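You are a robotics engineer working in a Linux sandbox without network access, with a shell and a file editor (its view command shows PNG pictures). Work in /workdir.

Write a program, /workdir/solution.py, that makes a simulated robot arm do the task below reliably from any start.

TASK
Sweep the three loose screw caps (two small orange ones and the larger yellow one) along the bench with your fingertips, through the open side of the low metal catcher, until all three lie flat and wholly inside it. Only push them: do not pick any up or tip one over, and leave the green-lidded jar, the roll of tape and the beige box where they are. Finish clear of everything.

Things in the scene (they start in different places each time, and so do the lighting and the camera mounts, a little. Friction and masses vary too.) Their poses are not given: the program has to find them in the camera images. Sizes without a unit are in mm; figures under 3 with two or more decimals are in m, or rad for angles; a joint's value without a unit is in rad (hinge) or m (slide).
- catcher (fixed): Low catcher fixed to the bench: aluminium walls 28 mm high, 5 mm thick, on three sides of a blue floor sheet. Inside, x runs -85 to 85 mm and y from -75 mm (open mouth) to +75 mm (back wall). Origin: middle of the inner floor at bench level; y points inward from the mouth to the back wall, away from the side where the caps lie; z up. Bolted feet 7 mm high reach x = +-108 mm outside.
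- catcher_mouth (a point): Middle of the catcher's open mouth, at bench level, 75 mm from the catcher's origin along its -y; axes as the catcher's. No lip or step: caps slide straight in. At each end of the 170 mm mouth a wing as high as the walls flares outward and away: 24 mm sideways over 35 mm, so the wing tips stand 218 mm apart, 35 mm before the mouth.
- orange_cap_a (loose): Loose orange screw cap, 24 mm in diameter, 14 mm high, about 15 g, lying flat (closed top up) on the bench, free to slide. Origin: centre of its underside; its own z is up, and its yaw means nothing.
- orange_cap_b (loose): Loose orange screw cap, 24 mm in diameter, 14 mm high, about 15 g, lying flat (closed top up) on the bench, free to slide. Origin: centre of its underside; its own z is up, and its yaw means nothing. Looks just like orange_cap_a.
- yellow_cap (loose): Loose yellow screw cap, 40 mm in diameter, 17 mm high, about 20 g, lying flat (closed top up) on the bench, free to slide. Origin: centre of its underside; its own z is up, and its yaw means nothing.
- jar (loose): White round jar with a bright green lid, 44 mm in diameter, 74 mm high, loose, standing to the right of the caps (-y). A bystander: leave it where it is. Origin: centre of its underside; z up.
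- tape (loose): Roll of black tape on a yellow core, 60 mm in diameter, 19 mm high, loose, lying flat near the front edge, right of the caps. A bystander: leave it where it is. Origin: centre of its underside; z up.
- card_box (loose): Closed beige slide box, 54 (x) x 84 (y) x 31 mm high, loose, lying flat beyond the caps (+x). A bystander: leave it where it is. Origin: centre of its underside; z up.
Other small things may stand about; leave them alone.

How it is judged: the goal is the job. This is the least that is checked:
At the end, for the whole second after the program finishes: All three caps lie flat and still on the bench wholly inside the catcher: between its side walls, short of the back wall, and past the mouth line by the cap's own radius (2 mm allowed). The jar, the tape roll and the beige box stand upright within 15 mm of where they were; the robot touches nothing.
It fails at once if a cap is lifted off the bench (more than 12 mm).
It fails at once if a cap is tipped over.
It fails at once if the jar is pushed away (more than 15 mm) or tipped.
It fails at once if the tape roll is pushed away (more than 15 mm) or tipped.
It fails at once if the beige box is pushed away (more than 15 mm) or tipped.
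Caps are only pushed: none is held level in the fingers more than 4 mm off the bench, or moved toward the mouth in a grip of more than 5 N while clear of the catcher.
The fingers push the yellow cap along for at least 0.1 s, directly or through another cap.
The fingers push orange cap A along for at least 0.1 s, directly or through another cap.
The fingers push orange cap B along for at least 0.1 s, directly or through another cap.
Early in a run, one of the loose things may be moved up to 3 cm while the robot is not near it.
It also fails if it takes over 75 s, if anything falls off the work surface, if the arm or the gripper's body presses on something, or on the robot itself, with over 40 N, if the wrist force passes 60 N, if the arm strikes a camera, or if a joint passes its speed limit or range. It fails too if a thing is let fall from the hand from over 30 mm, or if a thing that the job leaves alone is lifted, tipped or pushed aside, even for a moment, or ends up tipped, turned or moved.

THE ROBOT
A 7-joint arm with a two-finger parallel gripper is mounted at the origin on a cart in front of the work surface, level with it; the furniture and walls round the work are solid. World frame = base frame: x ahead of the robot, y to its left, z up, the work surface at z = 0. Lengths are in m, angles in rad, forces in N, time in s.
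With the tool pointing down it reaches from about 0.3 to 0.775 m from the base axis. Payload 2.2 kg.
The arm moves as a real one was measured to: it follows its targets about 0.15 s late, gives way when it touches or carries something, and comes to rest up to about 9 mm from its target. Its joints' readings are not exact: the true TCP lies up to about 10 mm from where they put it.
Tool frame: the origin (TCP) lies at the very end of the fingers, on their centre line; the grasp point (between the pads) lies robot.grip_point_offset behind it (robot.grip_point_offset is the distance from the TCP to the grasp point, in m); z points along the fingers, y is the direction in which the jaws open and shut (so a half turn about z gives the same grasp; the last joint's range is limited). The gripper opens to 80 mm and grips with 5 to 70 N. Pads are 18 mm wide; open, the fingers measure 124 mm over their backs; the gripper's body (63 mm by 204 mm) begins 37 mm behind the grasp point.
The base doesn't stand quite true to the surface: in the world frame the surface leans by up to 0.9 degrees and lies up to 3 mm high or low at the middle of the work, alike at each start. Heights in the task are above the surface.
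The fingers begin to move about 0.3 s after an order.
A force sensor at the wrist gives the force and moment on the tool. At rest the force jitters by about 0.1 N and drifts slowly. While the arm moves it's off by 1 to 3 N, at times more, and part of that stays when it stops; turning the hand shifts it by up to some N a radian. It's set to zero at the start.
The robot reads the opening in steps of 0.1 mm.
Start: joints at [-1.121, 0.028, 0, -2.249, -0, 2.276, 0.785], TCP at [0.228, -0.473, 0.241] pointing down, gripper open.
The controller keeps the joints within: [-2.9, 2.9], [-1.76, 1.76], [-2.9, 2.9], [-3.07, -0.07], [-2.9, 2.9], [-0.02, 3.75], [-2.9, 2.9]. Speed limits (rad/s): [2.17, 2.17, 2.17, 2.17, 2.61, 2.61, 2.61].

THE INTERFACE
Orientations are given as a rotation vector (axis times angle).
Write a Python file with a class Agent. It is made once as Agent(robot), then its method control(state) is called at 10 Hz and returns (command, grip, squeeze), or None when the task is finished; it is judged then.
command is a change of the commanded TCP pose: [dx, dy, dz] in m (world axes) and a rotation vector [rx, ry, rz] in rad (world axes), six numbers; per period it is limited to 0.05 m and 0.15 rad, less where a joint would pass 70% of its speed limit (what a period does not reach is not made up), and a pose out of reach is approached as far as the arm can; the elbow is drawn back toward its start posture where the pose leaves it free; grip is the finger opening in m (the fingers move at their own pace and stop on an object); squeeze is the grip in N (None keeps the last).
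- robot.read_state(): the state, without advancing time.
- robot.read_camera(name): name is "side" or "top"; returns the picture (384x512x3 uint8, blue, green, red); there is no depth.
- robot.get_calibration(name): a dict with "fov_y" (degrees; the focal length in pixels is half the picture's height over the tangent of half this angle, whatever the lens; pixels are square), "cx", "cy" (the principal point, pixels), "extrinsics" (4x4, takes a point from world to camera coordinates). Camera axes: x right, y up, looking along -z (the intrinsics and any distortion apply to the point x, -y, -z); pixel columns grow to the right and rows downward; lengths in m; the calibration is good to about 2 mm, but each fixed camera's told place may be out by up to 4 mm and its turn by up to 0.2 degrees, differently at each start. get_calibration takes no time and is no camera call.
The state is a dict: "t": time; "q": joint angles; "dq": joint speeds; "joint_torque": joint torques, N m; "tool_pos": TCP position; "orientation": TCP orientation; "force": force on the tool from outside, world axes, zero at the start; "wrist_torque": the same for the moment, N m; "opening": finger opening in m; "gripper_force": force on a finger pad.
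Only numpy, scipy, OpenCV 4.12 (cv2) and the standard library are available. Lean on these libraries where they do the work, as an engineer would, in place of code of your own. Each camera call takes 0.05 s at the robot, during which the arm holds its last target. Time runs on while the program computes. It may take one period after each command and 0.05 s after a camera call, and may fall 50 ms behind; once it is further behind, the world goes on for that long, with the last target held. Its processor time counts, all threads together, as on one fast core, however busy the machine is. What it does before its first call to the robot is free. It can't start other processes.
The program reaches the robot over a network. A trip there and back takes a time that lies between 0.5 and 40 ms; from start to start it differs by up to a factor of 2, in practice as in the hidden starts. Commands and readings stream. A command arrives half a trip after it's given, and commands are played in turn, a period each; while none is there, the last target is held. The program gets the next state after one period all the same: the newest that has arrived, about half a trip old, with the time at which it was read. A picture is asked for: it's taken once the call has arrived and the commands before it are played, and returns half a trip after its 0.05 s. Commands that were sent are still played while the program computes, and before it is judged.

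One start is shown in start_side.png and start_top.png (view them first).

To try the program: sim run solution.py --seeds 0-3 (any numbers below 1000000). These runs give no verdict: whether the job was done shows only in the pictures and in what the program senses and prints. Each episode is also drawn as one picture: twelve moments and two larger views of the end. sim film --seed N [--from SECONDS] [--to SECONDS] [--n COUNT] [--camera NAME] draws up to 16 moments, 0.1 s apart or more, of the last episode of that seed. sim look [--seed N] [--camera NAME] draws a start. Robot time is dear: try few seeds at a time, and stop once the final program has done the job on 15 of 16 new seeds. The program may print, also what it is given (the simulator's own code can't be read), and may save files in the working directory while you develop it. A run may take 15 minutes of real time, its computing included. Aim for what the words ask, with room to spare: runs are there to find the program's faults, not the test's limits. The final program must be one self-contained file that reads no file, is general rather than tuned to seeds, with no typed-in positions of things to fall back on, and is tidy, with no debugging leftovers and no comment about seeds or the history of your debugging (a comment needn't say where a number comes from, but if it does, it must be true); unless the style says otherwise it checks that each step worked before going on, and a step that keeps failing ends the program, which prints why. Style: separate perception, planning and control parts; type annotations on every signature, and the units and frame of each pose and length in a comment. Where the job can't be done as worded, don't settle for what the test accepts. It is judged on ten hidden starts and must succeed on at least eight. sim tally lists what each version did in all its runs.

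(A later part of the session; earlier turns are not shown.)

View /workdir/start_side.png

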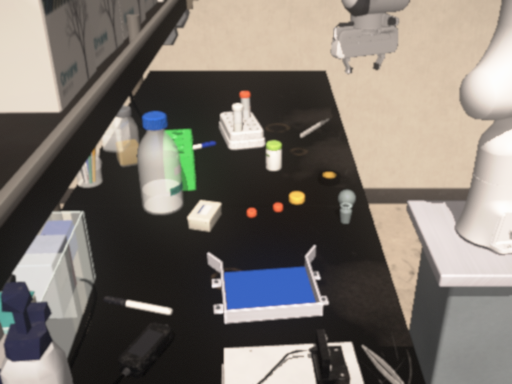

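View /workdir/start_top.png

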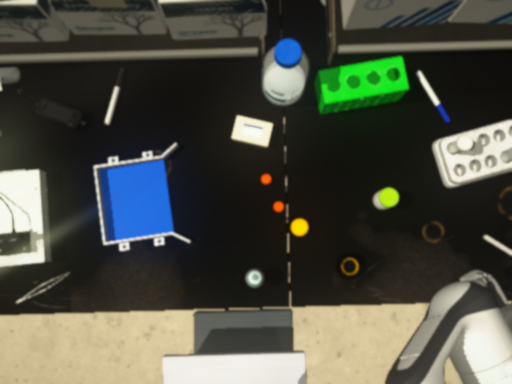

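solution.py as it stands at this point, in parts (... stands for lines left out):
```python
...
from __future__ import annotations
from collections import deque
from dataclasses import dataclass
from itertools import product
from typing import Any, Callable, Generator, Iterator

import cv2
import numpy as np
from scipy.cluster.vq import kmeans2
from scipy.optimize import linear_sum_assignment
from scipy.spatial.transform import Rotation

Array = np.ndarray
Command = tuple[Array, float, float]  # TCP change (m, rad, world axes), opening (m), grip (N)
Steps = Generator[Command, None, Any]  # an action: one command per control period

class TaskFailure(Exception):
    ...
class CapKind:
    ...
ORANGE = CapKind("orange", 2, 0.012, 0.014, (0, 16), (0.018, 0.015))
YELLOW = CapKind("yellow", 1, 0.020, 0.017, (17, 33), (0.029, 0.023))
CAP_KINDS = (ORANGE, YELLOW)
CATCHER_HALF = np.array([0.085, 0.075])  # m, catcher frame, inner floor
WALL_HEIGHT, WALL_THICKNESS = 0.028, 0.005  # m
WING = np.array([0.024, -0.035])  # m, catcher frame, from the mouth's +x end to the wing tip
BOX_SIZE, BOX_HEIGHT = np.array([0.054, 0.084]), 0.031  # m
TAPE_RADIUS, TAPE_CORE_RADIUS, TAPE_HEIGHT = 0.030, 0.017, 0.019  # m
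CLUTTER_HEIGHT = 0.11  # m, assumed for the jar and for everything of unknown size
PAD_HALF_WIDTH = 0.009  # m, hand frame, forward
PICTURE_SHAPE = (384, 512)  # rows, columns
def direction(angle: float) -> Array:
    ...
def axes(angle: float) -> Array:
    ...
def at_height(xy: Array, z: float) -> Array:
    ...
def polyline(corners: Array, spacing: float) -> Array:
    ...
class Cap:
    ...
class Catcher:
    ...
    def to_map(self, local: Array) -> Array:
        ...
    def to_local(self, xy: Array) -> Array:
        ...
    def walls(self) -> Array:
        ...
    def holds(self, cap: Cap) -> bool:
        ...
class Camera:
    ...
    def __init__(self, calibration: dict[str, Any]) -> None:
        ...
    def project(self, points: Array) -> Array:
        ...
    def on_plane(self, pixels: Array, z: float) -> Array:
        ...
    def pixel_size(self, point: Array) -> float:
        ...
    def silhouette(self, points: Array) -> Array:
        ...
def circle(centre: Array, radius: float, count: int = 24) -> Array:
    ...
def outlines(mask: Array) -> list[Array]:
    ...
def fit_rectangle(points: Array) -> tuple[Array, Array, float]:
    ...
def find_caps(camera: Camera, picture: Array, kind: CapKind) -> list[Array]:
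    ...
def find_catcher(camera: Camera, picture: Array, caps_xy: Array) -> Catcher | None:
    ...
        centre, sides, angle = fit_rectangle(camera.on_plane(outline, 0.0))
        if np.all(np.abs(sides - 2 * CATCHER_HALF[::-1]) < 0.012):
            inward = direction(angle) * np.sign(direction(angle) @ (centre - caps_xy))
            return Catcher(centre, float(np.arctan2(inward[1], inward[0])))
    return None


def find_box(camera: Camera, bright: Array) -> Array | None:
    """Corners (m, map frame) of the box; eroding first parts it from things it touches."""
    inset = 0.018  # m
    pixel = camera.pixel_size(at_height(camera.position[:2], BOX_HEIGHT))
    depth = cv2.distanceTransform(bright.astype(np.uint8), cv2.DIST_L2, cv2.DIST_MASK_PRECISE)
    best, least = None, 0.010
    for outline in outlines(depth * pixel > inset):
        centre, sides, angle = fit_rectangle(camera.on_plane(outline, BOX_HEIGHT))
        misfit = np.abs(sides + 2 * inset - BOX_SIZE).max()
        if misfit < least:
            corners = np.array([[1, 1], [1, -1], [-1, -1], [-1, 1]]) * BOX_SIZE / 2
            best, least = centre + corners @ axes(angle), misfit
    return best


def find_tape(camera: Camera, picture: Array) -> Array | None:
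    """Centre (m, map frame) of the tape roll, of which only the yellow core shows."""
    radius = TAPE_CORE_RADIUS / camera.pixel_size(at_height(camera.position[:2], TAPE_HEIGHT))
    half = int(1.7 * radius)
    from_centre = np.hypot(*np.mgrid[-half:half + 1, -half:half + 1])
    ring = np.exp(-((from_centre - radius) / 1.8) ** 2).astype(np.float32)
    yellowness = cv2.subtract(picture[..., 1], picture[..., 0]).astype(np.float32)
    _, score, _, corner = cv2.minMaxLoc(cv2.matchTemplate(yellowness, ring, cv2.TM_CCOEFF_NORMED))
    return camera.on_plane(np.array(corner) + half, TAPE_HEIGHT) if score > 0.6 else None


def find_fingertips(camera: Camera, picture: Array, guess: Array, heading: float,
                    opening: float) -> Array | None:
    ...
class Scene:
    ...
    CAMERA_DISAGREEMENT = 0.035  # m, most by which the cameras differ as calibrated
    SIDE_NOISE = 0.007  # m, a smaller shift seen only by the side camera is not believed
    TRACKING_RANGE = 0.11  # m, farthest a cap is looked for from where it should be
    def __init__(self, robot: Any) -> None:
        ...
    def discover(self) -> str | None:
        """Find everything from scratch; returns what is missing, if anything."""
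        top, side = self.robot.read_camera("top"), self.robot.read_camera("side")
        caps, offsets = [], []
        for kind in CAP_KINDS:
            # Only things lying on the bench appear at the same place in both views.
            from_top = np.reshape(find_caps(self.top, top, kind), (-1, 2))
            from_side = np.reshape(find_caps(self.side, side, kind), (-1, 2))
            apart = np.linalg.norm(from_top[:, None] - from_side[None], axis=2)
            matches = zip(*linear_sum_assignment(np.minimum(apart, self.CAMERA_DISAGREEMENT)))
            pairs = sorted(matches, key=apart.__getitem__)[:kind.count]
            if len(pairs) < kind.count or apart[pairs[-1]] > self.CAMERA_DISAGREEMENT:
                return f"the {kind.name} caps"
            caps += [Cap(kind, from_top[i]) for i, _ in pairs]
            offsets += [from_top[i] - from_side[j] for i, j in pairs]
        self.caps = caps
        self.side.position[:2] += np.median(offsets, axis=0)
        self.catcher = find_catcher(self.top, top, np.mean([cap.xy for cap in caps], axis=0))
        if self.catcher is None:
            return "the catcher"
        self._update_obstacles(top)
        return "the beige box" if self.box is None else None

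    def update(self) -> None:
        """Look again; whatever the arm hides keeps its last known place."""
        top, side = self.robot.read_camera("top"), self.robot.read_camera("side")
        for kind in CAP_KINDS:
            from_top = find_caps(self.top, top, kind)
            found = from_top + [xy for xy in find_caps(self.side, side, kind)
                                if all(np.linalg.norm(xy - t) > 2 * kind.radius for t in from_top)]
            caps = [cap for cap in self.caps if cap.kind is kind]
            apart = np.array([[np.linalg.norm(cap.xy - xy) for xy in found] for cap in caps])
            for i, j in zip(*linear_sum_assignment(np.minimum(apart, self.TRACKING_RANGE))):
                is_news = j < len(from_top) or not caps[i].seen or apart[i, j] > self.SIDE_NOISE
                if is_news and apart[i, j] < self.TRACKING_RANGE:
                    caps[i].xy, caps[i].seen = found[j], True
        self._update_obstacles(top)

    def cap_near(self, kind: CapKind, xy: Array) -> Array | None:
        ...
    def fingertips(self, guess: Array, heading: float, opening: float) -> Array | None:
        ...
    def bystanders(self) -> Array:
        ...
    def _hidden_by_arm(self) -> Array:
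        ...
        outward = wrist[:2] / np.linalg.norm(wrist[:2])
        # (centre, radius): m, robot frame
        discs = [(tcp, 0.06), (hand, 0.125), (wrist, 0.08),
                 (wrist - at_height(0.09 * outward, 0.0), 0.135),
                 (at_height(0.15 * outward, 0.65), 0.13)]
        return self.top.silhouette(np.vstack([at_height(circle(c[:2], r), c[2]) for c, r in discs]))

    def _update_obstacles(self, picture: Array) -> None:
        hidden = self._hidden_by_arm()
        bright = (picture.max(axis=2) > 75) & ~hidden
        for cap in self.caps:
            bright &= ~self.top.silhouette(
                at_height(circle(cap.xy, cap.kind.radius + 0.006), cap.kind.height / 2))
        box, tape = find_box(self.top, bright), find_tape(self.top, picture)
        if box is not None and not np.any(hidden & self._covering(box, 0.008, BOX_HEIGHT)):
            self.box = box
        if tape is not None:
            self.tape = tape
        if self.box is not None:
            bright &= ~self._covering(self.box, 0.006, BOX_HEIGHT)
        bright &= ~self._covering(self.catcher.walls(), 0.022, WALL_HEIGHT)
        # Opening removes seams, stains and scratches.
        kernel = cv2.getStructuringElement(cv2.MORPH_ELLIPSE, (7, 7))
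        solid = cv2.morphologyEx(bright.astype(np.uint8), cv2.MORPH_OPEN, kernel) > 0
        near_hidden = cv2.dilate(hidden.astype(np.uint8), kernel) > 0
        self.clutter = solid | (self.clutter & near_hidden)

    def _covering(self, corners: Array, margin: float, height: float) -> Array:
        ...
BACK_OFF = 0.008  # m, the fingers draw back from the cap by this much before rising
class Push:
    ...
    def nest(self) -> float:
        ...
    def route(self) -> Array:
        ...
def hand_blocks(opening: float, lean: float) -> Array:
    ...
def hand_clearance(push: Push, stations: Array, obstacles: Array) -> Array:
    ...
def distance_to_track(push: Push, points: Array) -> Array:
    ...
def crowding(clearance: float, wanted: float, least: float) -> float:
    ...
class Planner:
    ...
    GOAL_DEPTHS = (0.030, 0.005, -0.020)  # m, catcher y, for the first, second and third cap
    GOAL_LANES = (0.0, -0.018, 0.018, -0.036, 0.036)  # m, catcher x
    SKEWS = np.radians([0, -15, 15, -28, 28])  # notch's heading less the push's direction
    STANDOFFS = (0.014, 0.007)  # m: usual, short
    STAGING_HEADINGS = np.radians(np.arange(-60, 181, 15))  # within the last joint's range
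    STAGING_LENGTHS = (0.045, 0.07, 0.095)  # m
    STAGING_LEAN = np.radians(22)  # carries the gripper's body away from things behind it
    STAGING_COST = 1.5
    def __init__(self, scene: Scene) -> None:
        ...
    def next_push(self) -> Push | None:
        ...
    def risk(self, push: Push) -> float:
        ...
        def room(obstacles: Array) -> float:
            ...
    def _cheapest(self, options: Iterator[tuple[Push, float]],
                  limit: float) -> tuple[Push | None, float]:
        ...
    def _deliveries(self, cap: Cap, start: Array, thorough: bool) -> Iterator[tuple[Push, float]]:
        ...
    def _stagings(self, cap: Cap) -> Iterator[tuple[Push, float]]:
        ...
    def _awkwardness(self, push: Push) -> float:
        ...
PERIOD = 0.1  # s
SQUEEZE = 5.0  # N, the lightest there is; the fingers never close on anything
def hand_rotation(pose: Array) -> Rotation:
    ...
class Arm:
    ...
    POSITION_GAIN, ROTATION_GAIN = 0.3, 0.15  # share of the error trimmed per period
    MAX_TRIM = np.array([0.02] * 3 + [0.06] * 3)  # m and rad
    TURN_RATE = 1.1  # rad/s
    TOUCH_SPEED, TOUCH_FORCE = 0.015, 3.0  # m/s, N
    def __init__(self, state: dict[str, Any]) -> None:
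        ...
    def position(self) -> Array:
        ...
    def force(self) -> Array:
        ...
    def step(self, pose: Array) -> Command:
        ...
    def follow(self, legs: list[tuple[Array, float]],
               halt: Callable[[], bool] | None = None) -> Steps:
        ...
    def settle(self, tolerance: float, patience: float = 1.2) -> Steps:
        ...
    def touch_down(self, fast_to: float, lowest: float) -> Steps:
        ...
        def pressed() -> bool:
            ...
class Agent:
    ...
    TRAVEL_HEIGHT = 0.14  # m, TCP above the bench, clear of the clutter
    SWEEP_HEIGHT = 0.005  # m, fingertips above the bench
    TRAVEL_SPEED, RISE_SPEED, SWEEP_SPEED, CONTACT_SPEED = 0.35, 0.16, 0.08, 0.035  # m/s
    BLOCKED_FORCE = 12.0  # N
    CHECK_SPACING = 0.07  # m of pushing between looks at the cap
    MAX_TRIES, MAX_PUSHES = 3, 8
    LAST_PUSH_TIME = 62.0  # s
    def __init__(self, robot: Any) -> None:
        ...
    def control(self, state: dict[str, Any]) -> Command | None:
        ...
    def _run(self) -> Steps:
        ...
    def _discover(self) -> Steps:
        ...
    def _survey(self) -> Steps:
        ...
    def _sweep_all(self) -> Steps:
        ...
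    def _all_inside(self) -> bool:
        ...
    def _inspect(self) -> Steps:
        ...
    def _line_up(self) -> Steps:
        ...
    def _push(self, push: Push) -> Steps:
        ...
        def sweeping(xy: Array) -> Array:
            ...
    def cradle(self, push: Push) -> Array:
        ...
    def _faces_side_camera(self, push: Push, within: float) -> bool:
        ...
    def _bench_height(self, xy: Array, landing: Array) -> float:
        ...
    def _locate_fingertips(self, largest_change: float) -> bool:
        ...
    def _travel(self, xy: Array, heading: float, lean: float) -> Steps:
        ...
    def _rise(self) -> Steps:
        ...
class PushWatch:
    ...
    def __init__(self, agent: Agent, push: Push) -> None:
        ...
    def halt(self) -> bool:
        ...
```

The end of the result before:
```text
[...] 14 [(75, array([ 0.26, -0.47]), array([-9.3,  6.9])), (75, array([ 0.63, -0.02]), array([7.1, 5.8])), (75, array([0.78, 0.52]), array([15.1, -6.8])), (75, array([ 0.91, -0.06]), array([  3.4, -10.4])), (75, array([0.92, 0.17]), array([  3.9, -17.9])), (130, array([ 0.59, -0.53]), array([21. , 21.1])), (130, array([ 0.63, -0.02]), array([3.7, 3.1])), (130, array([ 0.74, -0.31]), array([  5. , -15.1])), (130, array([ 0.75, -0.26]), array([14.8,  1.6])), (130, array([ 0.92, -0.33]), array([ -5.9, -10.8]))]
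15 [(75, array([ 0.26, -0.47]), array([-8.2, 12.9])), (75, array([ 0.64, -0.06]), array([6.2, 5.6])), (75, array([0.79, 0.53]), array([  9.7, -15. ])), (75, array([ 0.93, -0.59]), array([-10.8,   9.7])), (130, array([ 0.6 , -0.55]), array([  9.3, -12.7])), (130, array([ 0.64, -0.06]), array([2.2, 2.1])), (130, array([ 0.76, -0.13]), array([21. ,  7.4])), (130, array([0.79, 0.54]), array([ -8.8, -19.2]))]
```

```bash
cd /workdir; python3 - <<'E'
s=open('solution.py').read()
a=s.index('def find_box'); b=s.index('def find_tape')
s=s[:a]+'''def find_box(camera: Camera, pale: Array, near: Array, within: float) -> Array | None:
    """Corners of the box-sized blob of `pale` that is `within` of `near` (m, map frame).

    Only each blob's core is fitted, which parts the box from things it seems to touch.
    """
    inset, blur = 0.018, 0.005  # m; blur and the box's sides make it look larger
    pixel = camera.pixel_size(at_height(camera.position[:2], BOX_HEIGHT))
    filled = binary_fill_holes(pale).astype(np.uint8)
    depth = cv2.distanceTransform(filled, cv2.DIST_L2, cv2.DIST_MASK_PRECISE)
    best, least = None, 0.009
    for outline in outlines(depth * pixel > inset):
        centre, sides, angle = fit_rectangle(camera.on_plane(outline, BOX_HEIGHT))
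        misfit = np.abs(sides + 2 * inset - blur - BOX_SIZE).max()
        if misfit < least and np.linalg.norm(centre - near) < within:
            corners = np.array([[1, 1], [1, -1], [-1, -1], [-1, 1]]) * (BOX_SIZE + blur) / 2
            best, least = centre + corners @ axes(angle), misfit
    return best


'''+s[b:]
s=s.replace("from scipy.optimize","from scipy.ndimage import binary_fill_holes\nfrom scipy.optimize")
s=s.replace('''        box, tape = find_box(self.top, bright), find_tape(self.top, picture)
''','''        pale = bright & (picture.min(axis=2) > 100)
        if self.box is None:
            box = find_box(self.top, pale, np.mean([cap.xy for cap in self.caps], axis=0), 0.3)
        else:
            box = find_box(self.top, pale, self.box.mean(axis=0), 0.06)
        tape = find_tape(self.top, picture)
''')
s=s.replace("self._covering(self.box, 0.006, BOX_HEIGHT)","self._covering(self.box, 0.008, BOX_HEIGHT)").replace("self._covering(box, 0.008, BOX_HEIGHT)","self._covering(box, 0.005, BOX_HEIGHT)")
open('solution.py','w').write(s)
E
python3 dev/off.py
```

View /workdir/m.png

View /workdir/m2.png

```text
0 None 0.041 [  4.292 -10.166   0.   ] [ 0.339 -0.273] [array([-0.4, -0.6]), array([0. , 0.4]), array([0.6, 0. ])]
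    orange [ 0.489 -0.02 ]->[0.498 0.252] hd 88 skew 0 lean 0 op 0.018 so 0.014 risk 0.00 t 0.04
    orange [ 0.556 -0.165]->[0.457 0.237] hd 119 skew 15 lean 0 op 0.018 so 0.014 risk 0.04 t 0.05
    yellow [ 0.435 -0.023]->[ 0.48  -0.023] hd 0 skew 0 lean 22 op 0.029 so 0.014 risk 0.00 t 0.12
    yellow [ 0.48  -0.023]->[0.486 0.204] hd 89 skew 0 lean 0 op 0.029 so 0.014 risk 0.00 t 0.01
1 None 0.034 [-1.351  8.264  0.   ] [ 0.342 -0.254] [array([0. , 1.5]), array([-0.3, -1.6]), array([ 0., -0.])]
    orange [ 0.484 -0.161]->[0.473 0.295] hd 91 skew 0 lean 0 op 0.018 so 0.014 risk 0.00 t 0.12
    yellow [ 0.539 -0.039]->[0.513 0.279] hd 95 skew 0 lean 0 op 0.029 so 0.014 risk 0.13 t 0.12
    orange [ 0.422 -0.098]->[ 0.454 -0.13 ] hd -45 skew 0 lean 22 op 0.018 so 0.014 risk 0.00 t 0.15
    orange [ 0.454 -0.13 ]->[0.484 0.246] hd 85 skew 0 lean 0 op 0.018 so 0.014 risk 0.00 t 0.01
2 None 0.034 [ -2.227 -11.986   0.   ] [ 0.349 -0.263] [array([0., 0.]), array([0.4, 1.2]), array([-0.9, -0.4])]
    orange [ 0.484 -0.063]->[0.478 0.255] hd 91 skew 0 lean 0 op 0.018 so 0.014 risk 0.00 t 0.02
    yellow [ 0.548 -0.061]->[0.438 0.238] hd 110 skew 0 lean 0 op 0.029 so 0.014 risk 0.00 t 0.09
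    orange [ 0.432 -0.052]->[ 0.477 -0.052] hd 0 skew 0 lean 22 op 0.018 so 0.014 risk 0.00 t 0.11
    orange [ 0.477 -0.052]->[0.468 0.206] hd 92 skew 0 lean 0 op 0.018 so 0.014 risk 0.00 t 0.01
3 None 0.075 [1.309 5.716 0.   ] [ 0.355 -0.291] [array([-0.1,  0.2]), array([ 1., -0.]), array([ 0. , -1.9])]
    yellow [ 0.49  -0.156]->[0.458 0.249] hd 94 skew 0 lean 0 op 0.029 so 0.014 risk 0.00 t 0.11
    orange [ 0.544 -0.08 ]->[0.423 0.222] hd 97 skew -15 lean 0 op 0.018 so 0.014 risk 0.00 t 0.10
    orange [ 0.422 -0.104]->[ 0.461 -0.127] hd -30 skew -0 lean 22 op 0.018 so 0.014 risk 0.00 t 0.13
    orange [ 0.461 -0.127]->[0.46  0.199] hd 90 skew 0 lean 0 op 0.018 so 0.014 risk 0.00 t 0.01
4 None 0.034 [-6.638 -2.371  0.   ] [ 0.349 -0.271] [array([ 0. , -0.1]), array([ 0., -0.]), array([-0.9,  0.1])]
    yellow [ 0.54  -0.043]->[0.488 0.27 ] hd 99 skew 0 lean 0 op 0.029 so 0.014 risk 0.00 t 0.12
    orange [ 0.487 -0.082]->[0.518 0.238] hd 85 skew 0 lean 0 op 0.018 so 0.014 risk 0.00 t 0.10
    orange [ 0.425 -0.108]->[ 0.464 -0.131] hd -30 skew -0 lean 0 op 0.018 so 0.014 risk 0.00 t 0.11
    orange [ 0.464 -0.131]->[0.477 0.222] hd 88 skew 0 lean 0 op 0.018 so 0.014 risk 0.00 t 0.01
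5 None 0.034 [-0.848  2.179  0.   ] [ 0.34  -0.262] [array([0.2, 0.9]), array([0., 0.]), array([-0.1, -1.1])]
    orange [ 0.475 -0.01 ]->[0.499 0.283] hd 85 skew 0 lean 0 op 0.018 so 0.014 risk 0.00 t 0.02
    orange [ 0.543 -0.014]->[0.461 0.262] hd 107 skew 0 lean 0 op 0.018 so 0.014 risk 0.00 t 0.02
    yellow [ 0.42  -0.108]->[ 0.452 -0.14 ] hd -45 skew -0 lean 22 op 0.029 so 0.014 risk 0.00 t 0.16
    yellow [ 0.452 -0.14 ]->[0.494 0.233] hd 84 skew 0 lean 0 op 0.029 so 0.014 risk 0.00 t 0.01
6 None 0.034 [ 1.784 -2.743  0.   ] [ 0.339 -0.295] [array([-0.7, -1.3]), array([0.5, 1.9]), array([0., 0.])]
    yellow [ 0.537 -0.014]->[0.484 0.257] hd 101 skew 0 lean 0 op 0.029 so 0.014 risk 0.00 t 0.02
    orange [ 0.49  -0.152]->[0.519 0.23 ] hd 86 skew 0 lean 0 op 0.018 so 0.014 risk 0.00 t 0.02
    orange [ 0.436 -0.07 ]->[ 0.481 -0.07 ] hd 0 skew 0 lean 22 op 0.018 so 0.014 risk 0.00 t 0.12
    orange [ 0.481 -0.07 ]->[0.481 0.207] hd 90 skew 0 lean 0 op 0.018 so 0.014 risk 0.00 t 0.01
7 None 0.035 [1.09  3.318 0.   ] [ 0.35  -0.297] [array([0.1, 2.1]), array([ 0. , -1.2]), array([-0.1, -0. ])]
    yellow [ 0.493 -0.095]->[0.492 0.289] hd 90 skew 0 lean 0 op 0.029 so 0.014 risk 0.02 t 0.14
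    orange [ 0.542 -0.098]->[0.453 0.269] hd 104 skew 0 lean 0 op 0.018 so 0.014 risk 0.12 t 0.11
    orange [ 0.426 -0.03 ]->[ 0.471 -0.03 ] hd 0 skew 0 lean 22 op 0.018 so 0.014 risk 0.00 t 0.12
    orange [ 0.471 -0.03 ]->[0.485 0.239] hd 87 skew 0 lean 0 op 0.018 so 0.014 risk 0.00 t 0.01
8 None 0.034 [ 0.931 14.106  0.   ] [ 0.337 -0.286] [array([0.1, 1.2]), array([-0.3,  0. ]), array([ 0., -1.])]
    yellow [ 0.539 -0.14 ]->[0.468 0.292] hd 99 skew 0 lean 0 op 0.029 so 0.014 risk 0.00 t 0.02
    orange [ 0.476 -0.094]->[0.436 0.262] hd 97 skew 0 lean 0 op 0.018 so 0.014 risk 0.00 t 0.02
    orange [ 0.432 -0.108]->[ 0.471 -0.13 ] hd -30 skew -0 lean 0 op 0.018 so 0.014 risk 0.00 t 0.10
    orange [ 0.471 -0.13 ]->[0.475 0.243] hd 89 skew 0 lean 0 op 0.018 so 0.014 risk 0.00 t 0.01
9 None 0.039 [  1.764 -11.078   0.   ] [ 0.356 -0.259] [array([-0.8, -0. ]), array([0.3, 0.3]), array([ 0. , -0.4])]
    orange [ 0.541 -0.036]->[0.501 0.256] hd 98 skew 0 lean 0 op 0.018 so 0.014 risk 0.00 t 0.01
    yellow [ 0.481 -0.098]->[0.54  0.236] hd 95 skew 15 lean 0 op 0.029 so 0.014 risk 0.01 t 0.11
    orange [ 0.437 -0.022]->[ 0.482 -0.022] hd 0 skew 0 lean 22 op 0.018 so 0.014 risk 0.00 t 0.13
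    orange [ 0.482 -0.022]->[0.508 0.207] hd 83 skew 0 lean 0 op 0.018 so 0.014 risk 0.00 t 0.01
10 None 0.038 [ 0.146 -5.172  0.   ] [ 0.342 -0.257] [array([0.6, 0. ]), array([-0.1,  1.4]), array([ 0. , -0.3])]
    orange [ 0.484 -0.015]->[0.509 0.252] hd 85 skew 0 lean 0 op 0.018 so 0.014 risk 0.00 t 0.14
    yellow [ 0.547 -0.048]->[0.47  0.233] hd 90 skew -15 lean 0 op 0.029 so 0.014 risk 0.00 t 0.14
    orange [ 0.428 -0.146]->[0.518 0.199] hd 103 skew 28 lean 0 op 0.018 so 0.014 risk 0.69 t 0.10
11 None 0.033 [-13.242   2.595   0.   ] [ 0.341 -0.281] [array([0.1, 0. ]), array([ 0. , -1.4]), array([-0.3,  1.4])]
    orange [ 0.489 -0.071]->[0.462 0.264] hd 95 skew 0 lean 0 op 0.018 so 0.014 risk 0.00 t 0.02
    orange [ 0.544 -0.127]->[0.421 0.248] hd 108 skew 0 lean 0 op 0.018 so 0.014 risk 0.00 t 0.02
    yellow [ 0.417 -0.022]->[ 0.46 -0.01] hd 15 skew 0 lean 22 op 0.029 so 0.014 risk 0.00 t 0.12
    yellow [ 0.46 -0.01]->[0.45  0.215] hd 93 skew 0 lean 0 op 0.029 so 0.014 risk 0.00 t 0.01
12 None 0.035 [-1.442  4.836  0.   ] [ 0.352 -0.26 ] [array([-0.4,  2.1]), array([-0., -0.]), array([ 0.2, -0.7])]
    orange [ 0.493 -0.03 ]->[0.474 0.293] hd 93 skew 0 lean 0 op 0.018 so 0.014 risk 0.00 t 0.01
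    yellow [ 0.537 -0.127]->[0.434 0.274] hd 104 skew 0 lean 0 op 0.029 so 0.014 risk 0.00 t 0.11
    orange [ 0.425 -0.13 ]->[ 0.457 -0.162] hd -45 skew 0 lean 0 op 0.018 so 0.014 risk 0.00 t 0.10
    orange [ 0.457 -0.162]->[0.466 0.244] hd 89 skew 0 lean 0 op 0.018 so 0.014 risk 0.00 t 0.01
13 None 0.034 [4.344 3.116 0.   ] [ 0.357 -0.277] [array([0. , 0.6]), array([-0.8, -2.8]), array([0., 0.])]
    yellow [ 0.495 -0.012]->[0.504 0.286] hd 88 skew 0 lean 0 op 0.029 so 0.014 risk 0.00 t 0.27
    orange [ 0.539 -0.1  ]->[0.466 0.266] hd 101 skew 0 lean 0 op 0.018 so 0.014 risk 0.03 t 0.11
    orange [ 0.423 -0.018]->[ 0.49 -0.  ] hd 15 skew -0 lean 22 op 0.018 so 0.014 risk 0.00 t 0.16
    orange [ 0.49 -0.  ]->[0.499 0.237] hd 88 skew 0 lean 0 op 0.018 so 0.014 risk 0.00 t 0.01
14 None 0.035 [-4.908  2.864  0.   ] [ 0.344 -0.279] [array([0. , 0.6]), array([ 0.2, -0. ]), array([-0.4, -0.7])]
    orange [ 0.483 -0.074]->[0.491 0.264] hd 89 skew 0 lean 0 op 0.018 so 0.014 risk 0.00 t 0.02
    yellow [ 0.547 -0.048]->[0.531 0.246] hd 65 skew -28 lean 0 op 0.029 so 0.014 risk 0.38 t 0.17
    orange [ 0.428 -0.078]->[ 0.498 -0.078] hd 0 skew 0 lean 22 op 0.018 so 0.014 risk 0.00 t 0.17
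    orange [ 0.498 -0.078]->[0.5   0.215] hd 89 skew 0 lean 0 op 0.018 so 0.014 risk 0.00 t 0.01
15 None 0.035 [ 2.519 -0.893  0.   ] [ 0.344 -0.258] [array([ 0.1, -0.9]), array([-0.2,  1.1]), array([ 0., -0.])]
    orange [ 0.483 -0.011]->[0.495 0.286] hd 88 skew 0 lean 0 op 0.018 so 0.014 risk 0.00 t 0.02
    orange [ 0.545 -0.017]->[0.454 0.269] hd 93 skew -15 lean 0 op 0.018 so 0.014 risk 0.00 t 0.04
    yellow [ 0.428 -0.144]->[0.502 0.233] hd 107 skew 28 lean 0 op 0.029 so 0.014 risk 0.86 t 0.11
start None [array([327.5, 308. ]), array([260.7, 452.6]), array([206.9, 449.4])]
hover [  2.397 -39.72 ] [array([ 60.6, -84.4]), array([ 4.7, 73.2]), array([-60. ,  56.9])]
touch [1.797 2.331] [array([ 61.7, -85.4]), array([ 5.3, 72.3]), array([-58.9,  56. ])]
up [ 1.795 -0.077] [array([ 58., -85.]), array([ 3.1, 72.6]), array([-62.7,  56.4])]
push [1.185 5.673] [array([  64.2, -122.4]), array([ 9.3, 35.3]), array([-56.5,  19.1])]
push [0.59  6.407] [array([  64.6, -170.6]), array([-0.7, 28.5]), array([-55.6, -21.1])]
push [0.032 5.015] [array([  67.5, -218.9]), array([-1.1, 28.3]), array([-53.2, -78.1])]
push [-0.007 -0.941] [array([  68.4, -266.4]), array([-1.3, 27.9]), array([ -52. , -125.8])]
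push [-0.581 -8.798] [array([  68.7, -313.9]), array([-1.7, 25.7]), array([ -52. , -172.5])]
push [-1.045 -7.331] [array([  68.2, -361.6]), array([-1.8, 26.4]), array([ -52.4, -220.1])]
end [ -1.542 -11.065] [array([  67.5, -382.5]), array([-2.9, 23.4]), array([ -53.2, -241.1])]
touch2 [-0.478  1.669] [array([  71. , -350.9]), array([ 0.6, 55.1]), array([ -49.7, -209.5])]
yaw0 None [array([  60.6, -212.7]), array([ -9.1, 192.2]), array([-60.1, -71.3])]
tilt None [array([  56.4, -215. ]), array([-13.3, 190. ]), array([-64.3, -73.6])]
```

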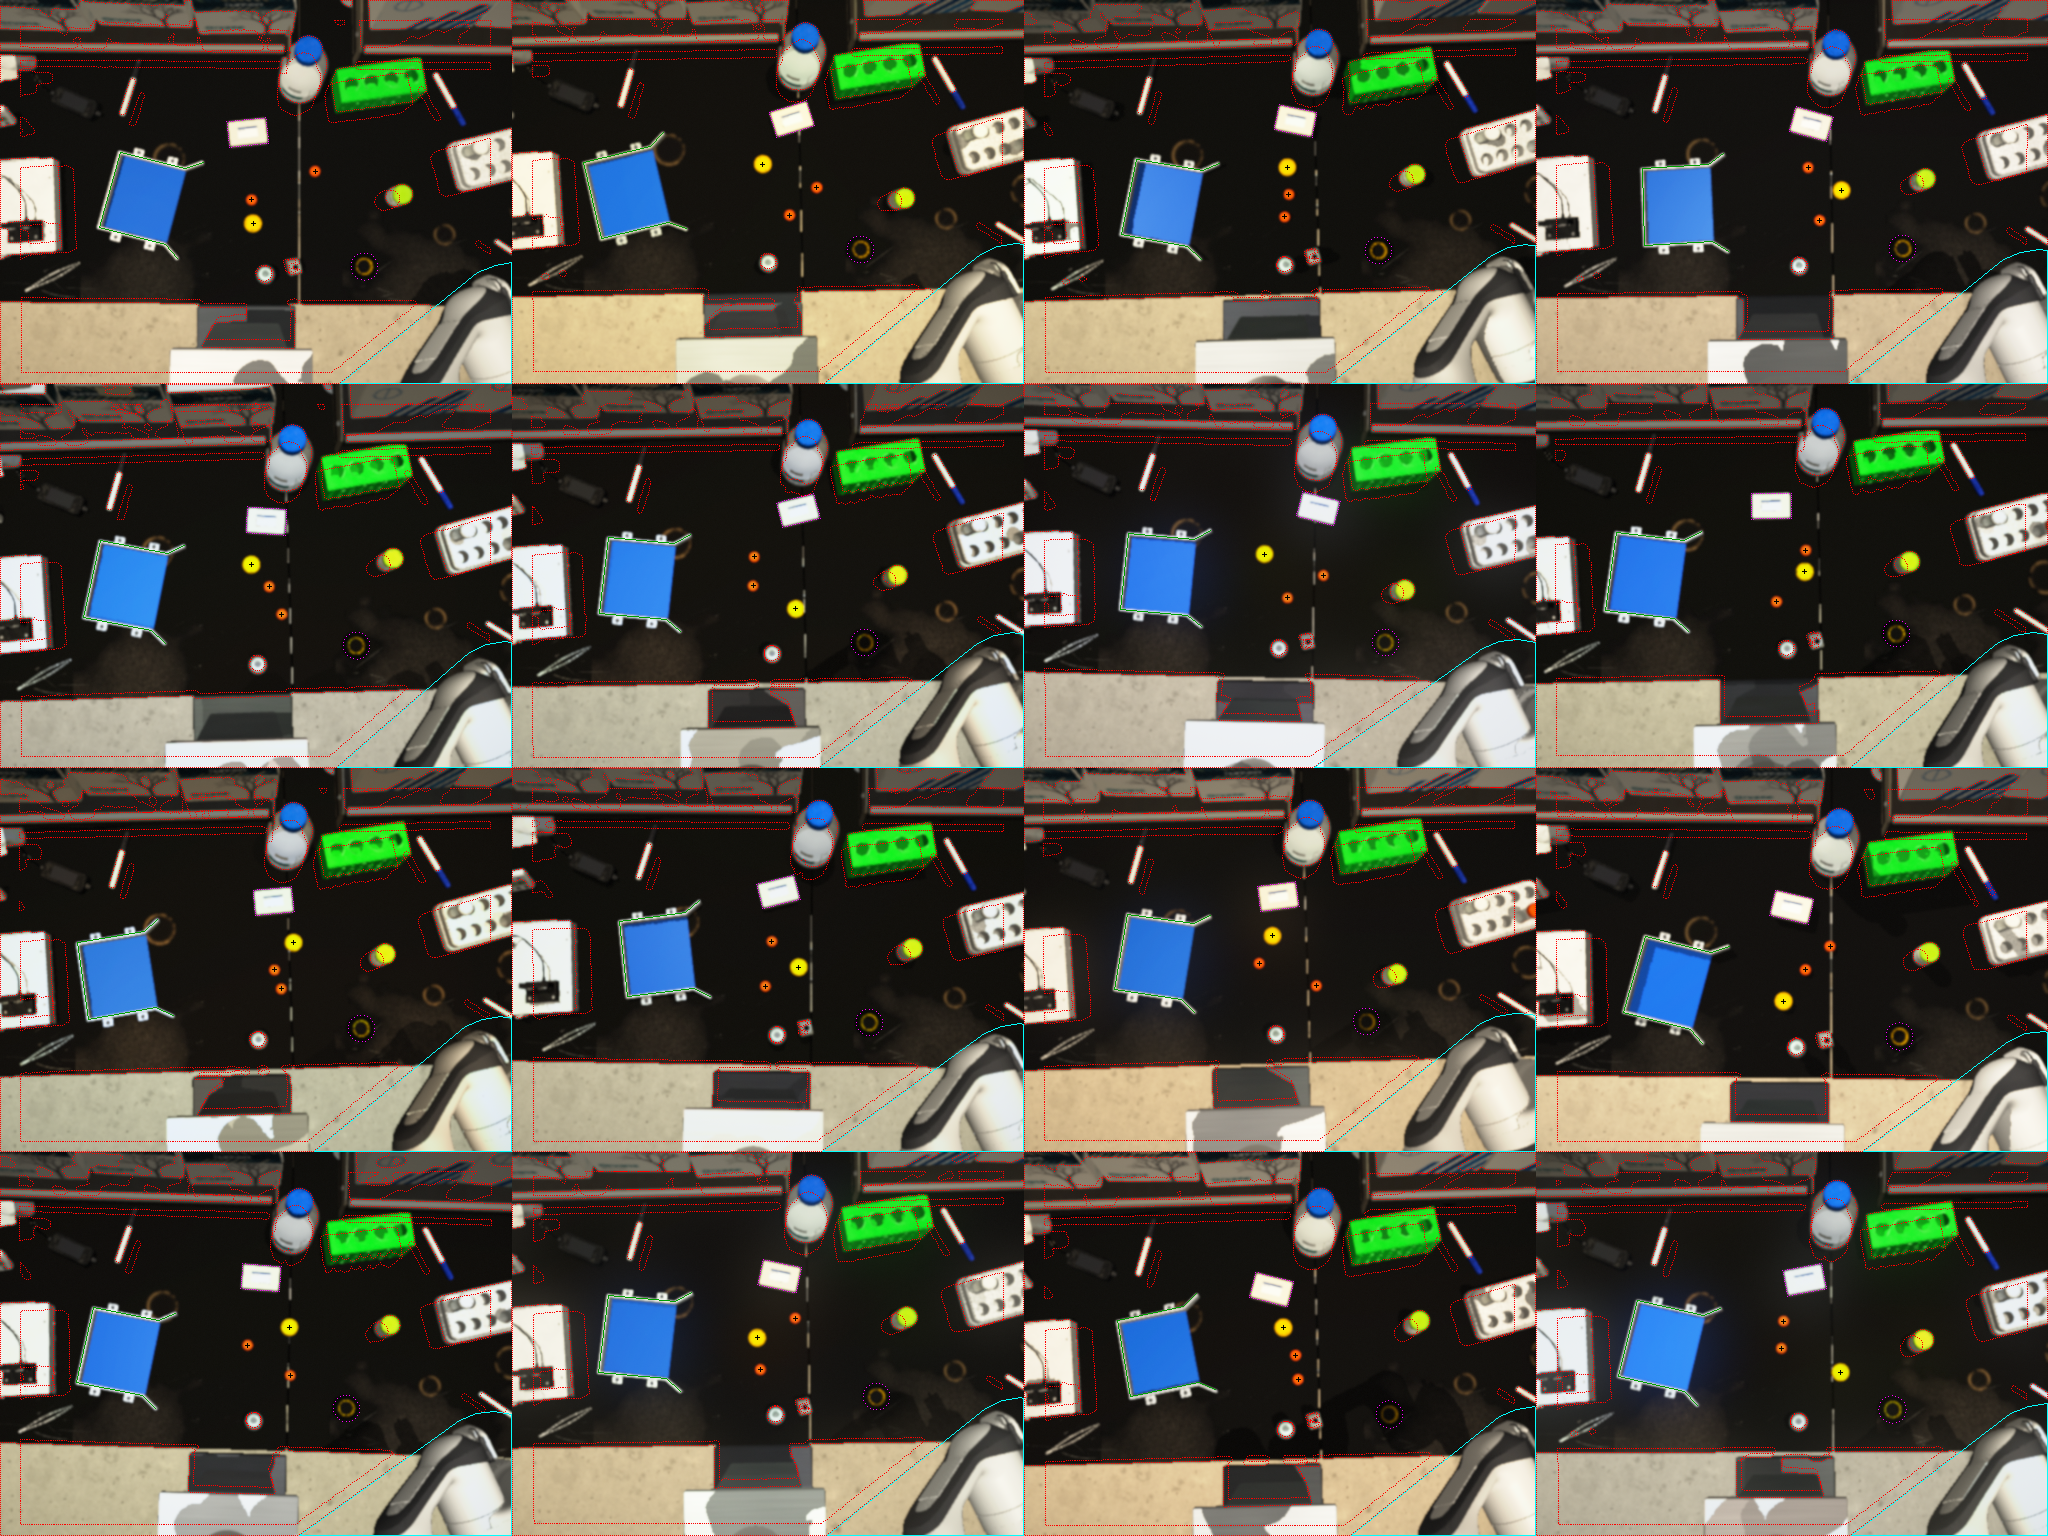

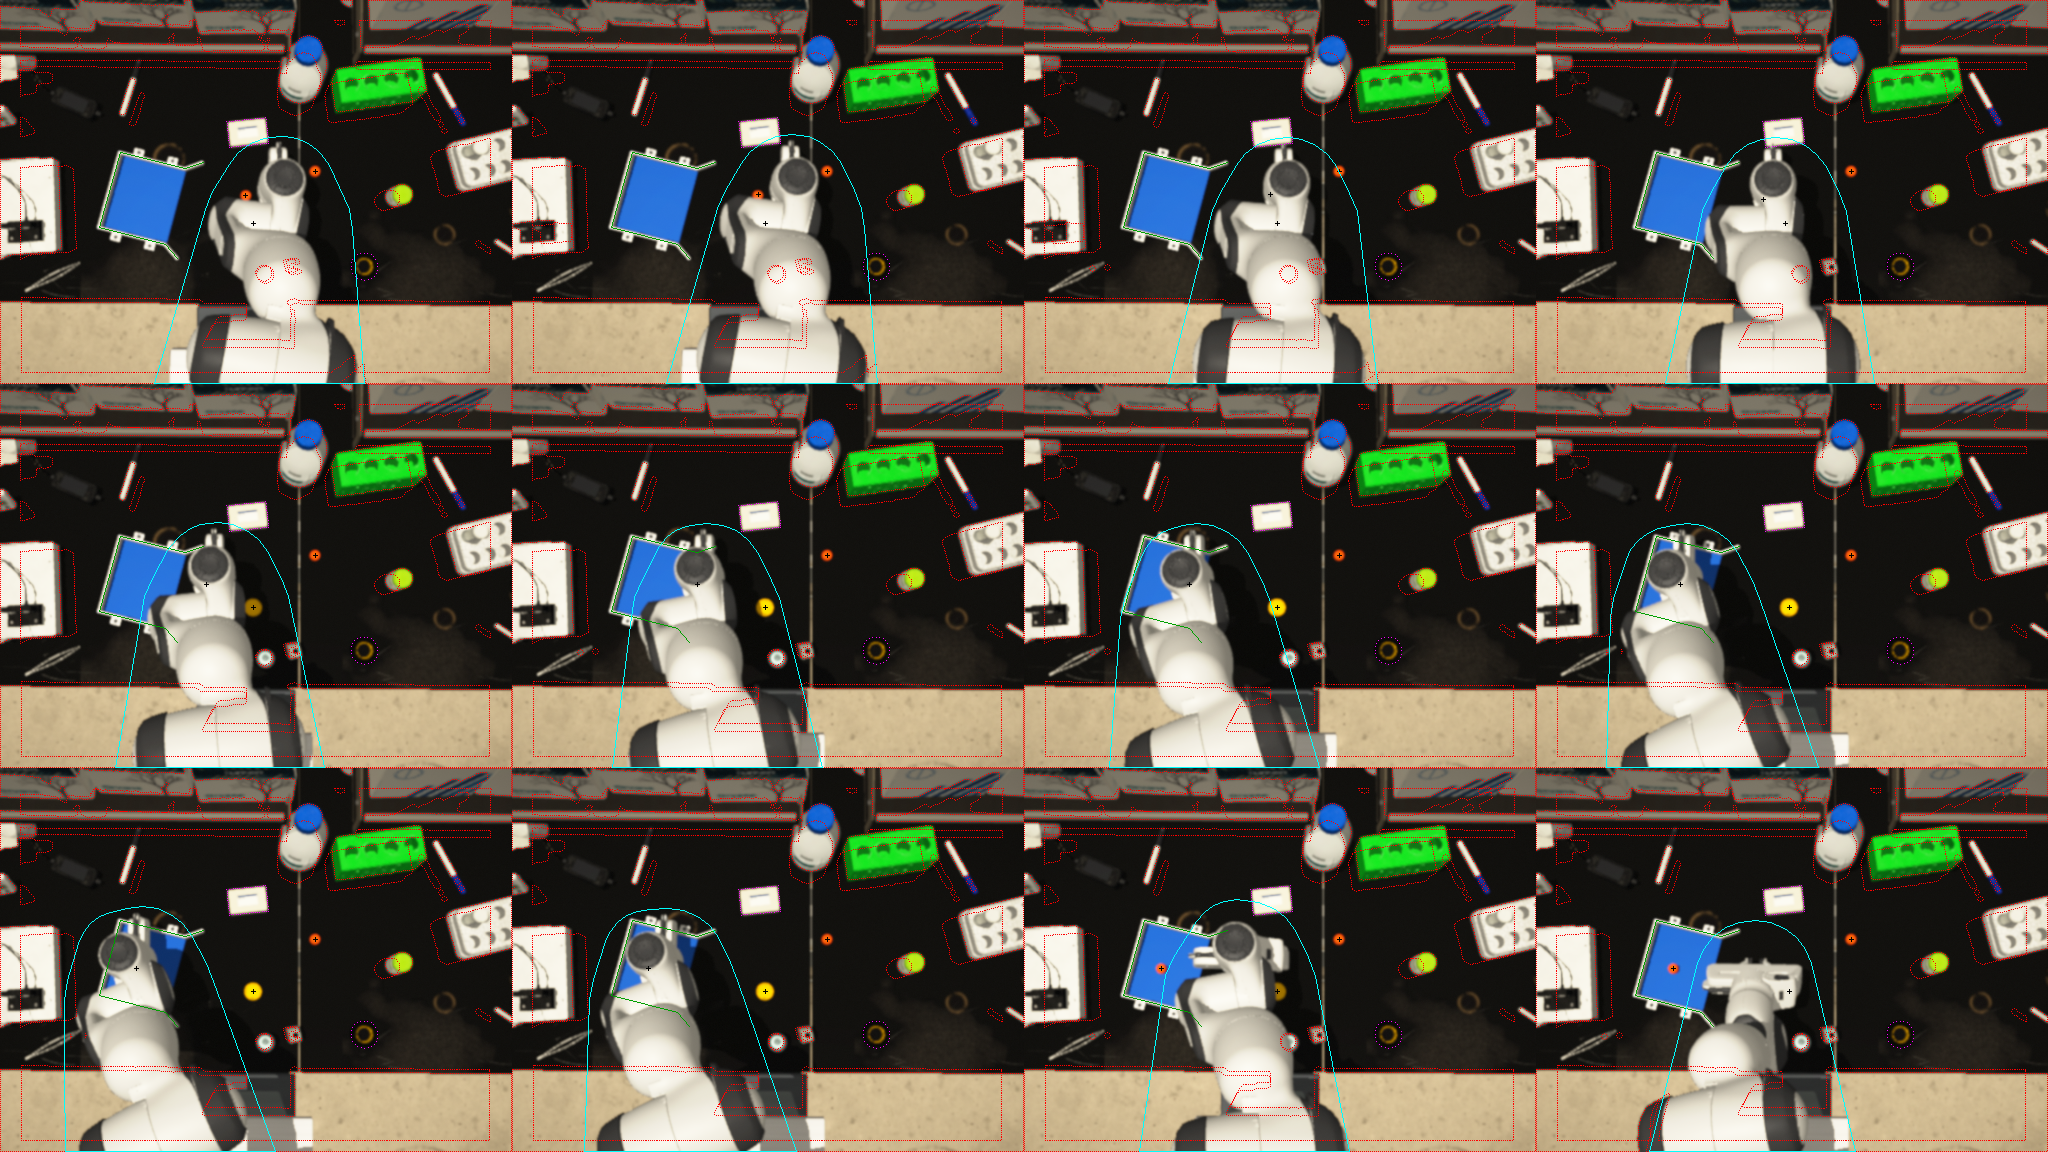

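```bash
cd /workdir; python3 - <<'E'
s=open('solution.py').read()
s=s.replace('''        # Opening removes seams, stains and scratches.
        kernel = cv2.getStructuringElement(cv2.MORPH_ELLIPSE, (7, 7))
        solid = cv2.morphologyEx(bright.astype(np.uint8), cv2.MORPH_OPEN, kernel) > 0
''','''        # Closing fills bottle necks; opening removes seams, stains and scratches.
        kernel = cv2.getStructuringElement(cv2.MORPH_ELLIPSE, (7, 7))
        closed = cv2.morphologyEx(bright.astype(np.uint8), cv2.MORPH_CLOSE, kernel)
        solid = cv2.morphologyEx(closed, cv2.MORPH_OPEN, kernel) > 0
''')
s=s.replace('''        for kind in CAP_KINDS:
            from_top = find_caps(self.top, top, kind)
''','''        hidden = self._hidden_by_arm()
        unobstructed = top * ~hidden[..., None]
        for kind in CAP_KINDS:
            from_top = [xy for xy in find_caps(self.top, top, kind)
                        if not np.any(hidden & self._covering(xy[None], 0.001, kind.height))]
''').replace("        unobstructed = top * ~hidden[..., None]\n","")
s=s.replace('''True
        self._update_obstacles(top)''','''True
        self._update_obstacles(top, hidden)''').replace("self._update_obstacles(top)","self._update_obstacles(top, self._hidden_by_arm())")
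s=s.replace('''    def _update_obstacles(self, picture: Array) -> None:
        hidden = self._hidden_by_arm()
''','''    def _update_obstacles(self, picture: Array, hidden: Array) -> None:
''')
open('solution.py','w').write(s)
E
cat > dev/wrap.txt <<'E'

import pickle, time
np.set_printoptions(precision=1, suppress=True, linewidth=200)
_A = Agent
class Spy:
    def __init__(s, r): s.r=r; s.pics=[]
    def __getattr__(s, n): return getattr(s.r, n)
    def read_camera(s, n):
        im=s.r.read_camera(n); s.pics.append((n,s.r.read_state(),im)); return im
class Agent(_A):
    def __init__(s, robot):
        s.spy=Spy(robot); super().__init__(s.spy); s.log=[]; s.tag=''; s.ev=[]; s.bz=None
    def say(s,*a): print('%5.1f'%s.arm.state['t'],*a)
    def control(s, st):
        due=(s.arm.recent[0]+s.arm.recent[1])/2
        c=super().control(st); s.log.append(dict(st,due=due,trim=s.arm.trim.copy(),tag=s.tag,offset=s.offset))
        if c is None:
            s.say('final local',[s.scene.catcher.to_local(k.xy)*1e3 for k in s.scene.caps])
            pickle.dump((s.log,s.spy.pics,{n:s.spy.get_calibration(n) for n in('top','side')},s.ev),open(f'/workdir/data/r_{time.time_ns()}.pkl','wb'))
        return c
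    def _locate_fingertips(s, m):
        ok=super()._locate_fingertips(m); s.say('  tips',ok,s.offset*1e3,'z %.1f'%(s.arm.position[2]*1e3)); return ok
    def _push(s,p):
        pl=Planner(s.scene); b=pl.bystanders
        s.say(p.cap.kind.name,p.start*1e3,p.goal*1e3,'hd %.0f skew %.0f lean %.0f op %.3f so %.3f risk %.2f room %.0f'%(np.degrees(p.heading),np.degrees(p.heading-np.arctan2(*(p.goal-p.start)[::-1])),np.degrees(p.lean),p.opening,p.standoff,pl.risk(p),1e3*hand_clearance(p,polyline(p.route(),.008),b).min()))
        s.tag='push'; n=len(s.log)
        r=yield from super()._push(p); s.tag=''
        s.ev.append((n,len(s.log),p.start,p.goal,p.heading,p.lean,p.opening)); s.last=(p,p.cap.xy.copy())
        return r
    def _line_up(s):
        if hasattr(s,'last'):
            p,x=s.last; s.say('   cap vs cradle (ahead,aside)',axes(p.heading)@(p.cap.xy-x)*1e3,p.cap.seen)
        else: s.say('moved',[(k.xy-x)*1e3 for k,x in zip(s.scene.caps,s.first)],(s.scene.box.mean(0)-s.first[3])*1e3,(s.scene.tape-s.first[4])*1e3)
        return (yield from super()._line_up())
    def _survey(s):
        s.first=[k.xy.copy() for k in s.scene.caps]+[s.scene.box.mean(0),s.scene.tape]
        yield from super()._survey()
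E
cat > dev/run.sh <<'E'
cd /workdir; cat solution.py dev/wrap.txt > dev/logged.py
for s in "$@"; do sim run dev/logged.py --seeds $s-$s; mv data/r_*.pkl data/run_$s.pkl; done
E
bash dev/run.sh 0
```

```text
seed 0: ran (54.18 s, 0.77 s of it while the program computed)
  peaks (forces smoothed over 0.04 s; joint_speed as a share of its limit): {'wrist_N': 18.01, 'joint_speed': 0.61}
  printed:
      5.9   tips True [-1.   2.5] z -1.3
      7.1 moved [array([0., 0.]), array([ 9.2, 13.3]), array([0., 0.])] [ 0. -0.] [0. 0.]
      8.7 orange [498.1  -6.7] [497.6 252.5] hd 90 skew 0 lean 0 op 0.018 so 0.014 risk 0.00 room 50
     11.1   tips True [0.8 1.3] z 0.8
     17.8    cap vs cradle (ahead,aside) [5.6 3. ] True
     19.9 orange [ 555.7 -164.6] [474.1 232.5] hd 117 skew 15 lean 0 op 0.018 so 0.014 risk 0.00 room 21
     22.2   tips True [1.9 5.4] z 3.2
     30.8    cap vs cradle (ahead,aside) [1.9 2.6] True
     33.4 yellow [435.  -23.2] [474.   -0.7] hd 30 skew 0 lean 22 op 0.029 so 0.014 risk 0.00 room 33
     40.4    cap vs cradle (ahead,aside) [1.7 5.3] True
     42.2 yellow [471.9   3.2] [503.  199.6] hd 81 skew 0 lean 0 op 0.029 so 0.014 risk 0.00 room 18
     44.6   tips False [1.9 5.4] z 0.5
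    Done: all three caps are seen inside the catcher.
     52.6 final local [array([-21.6,   3.3]), array([-3.1, 33.5]), array([ 15.5, -21.1])]
seed 0 drawn, picture: /workdir/pics/film_18_0.png
1 run
```

View /workdir/pics/film_18_0.png

```bash
cd /workdir/dev; cat > plot.py <<'E'
import sys,pickle,cv2,numpy as np
from scipy.spatial.transform import Rotation as R
sys.path.insert(0,'/workdir'); from solution import *
rows=[]
for s in sys.argv[1:]:
  log,pics,cal,ev=pickle.load(open(f'/workdir/data/run_{s}.pkl','rb')); row=[]
  for a,b,st,go,hd,ln,op in ev[:5]:
    L=[l for l in log[a:b] if l['tool_pos'][2]<.03]; im=np.full((360,400,3),255,np.uint8)
    t=np.array([l['t'] for l in L]); t-=t[0]
    cr=np.arctan2(*(go-st)[::-1])
    ser=[([ (l['tool_pos'][2])*1e3 for l in L],(255,0,0),120),([l['due'][2]*1e3 for l in L],(200,200,0),120),([(l['tool_pos']-l['due'][:3])[:2]@axes(cr)[1]*1e3 for l in L],(0,140,0),200),([l['force'][2]-L[0]['force'][2] for l in L],(0,0,255),330),([np.linalg.norm((l['force']-L[0]['force'])[:2]) for l in L],(200,0,200),330),([np.degrees((hand_rotation(l['due'])*R.from_rotvec(l['orientation']).inv()).magnitude())*3 for l in L],(0,150,255),260)]
    for y0 in (120,200,330): 
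        im[y0]=0; im[y0-30,::5]=100
    for v,c,y0 in ser: cv2.polylines(im,[np.c_[t*50,y0-6*np.array(v)].astype(np.int32)],False,c,1,cv2.LINE_AA)
    cv2.putText(im,f'{s} hd{np.degrees(hd):.0f} lean{np.degrees(ln):.0f}',(200,15),0,.5,0); im[:,0]=0; row.append(im)
  while len(row)<5: row.append(np.full((360,400,3),255,np.uint8))
  rows.append(np.hstack(row))
cv2.imwrite('/workdir/m.png',np.vstack(rows))
E
python3 plot.py 0
```

View /workdir/m.png

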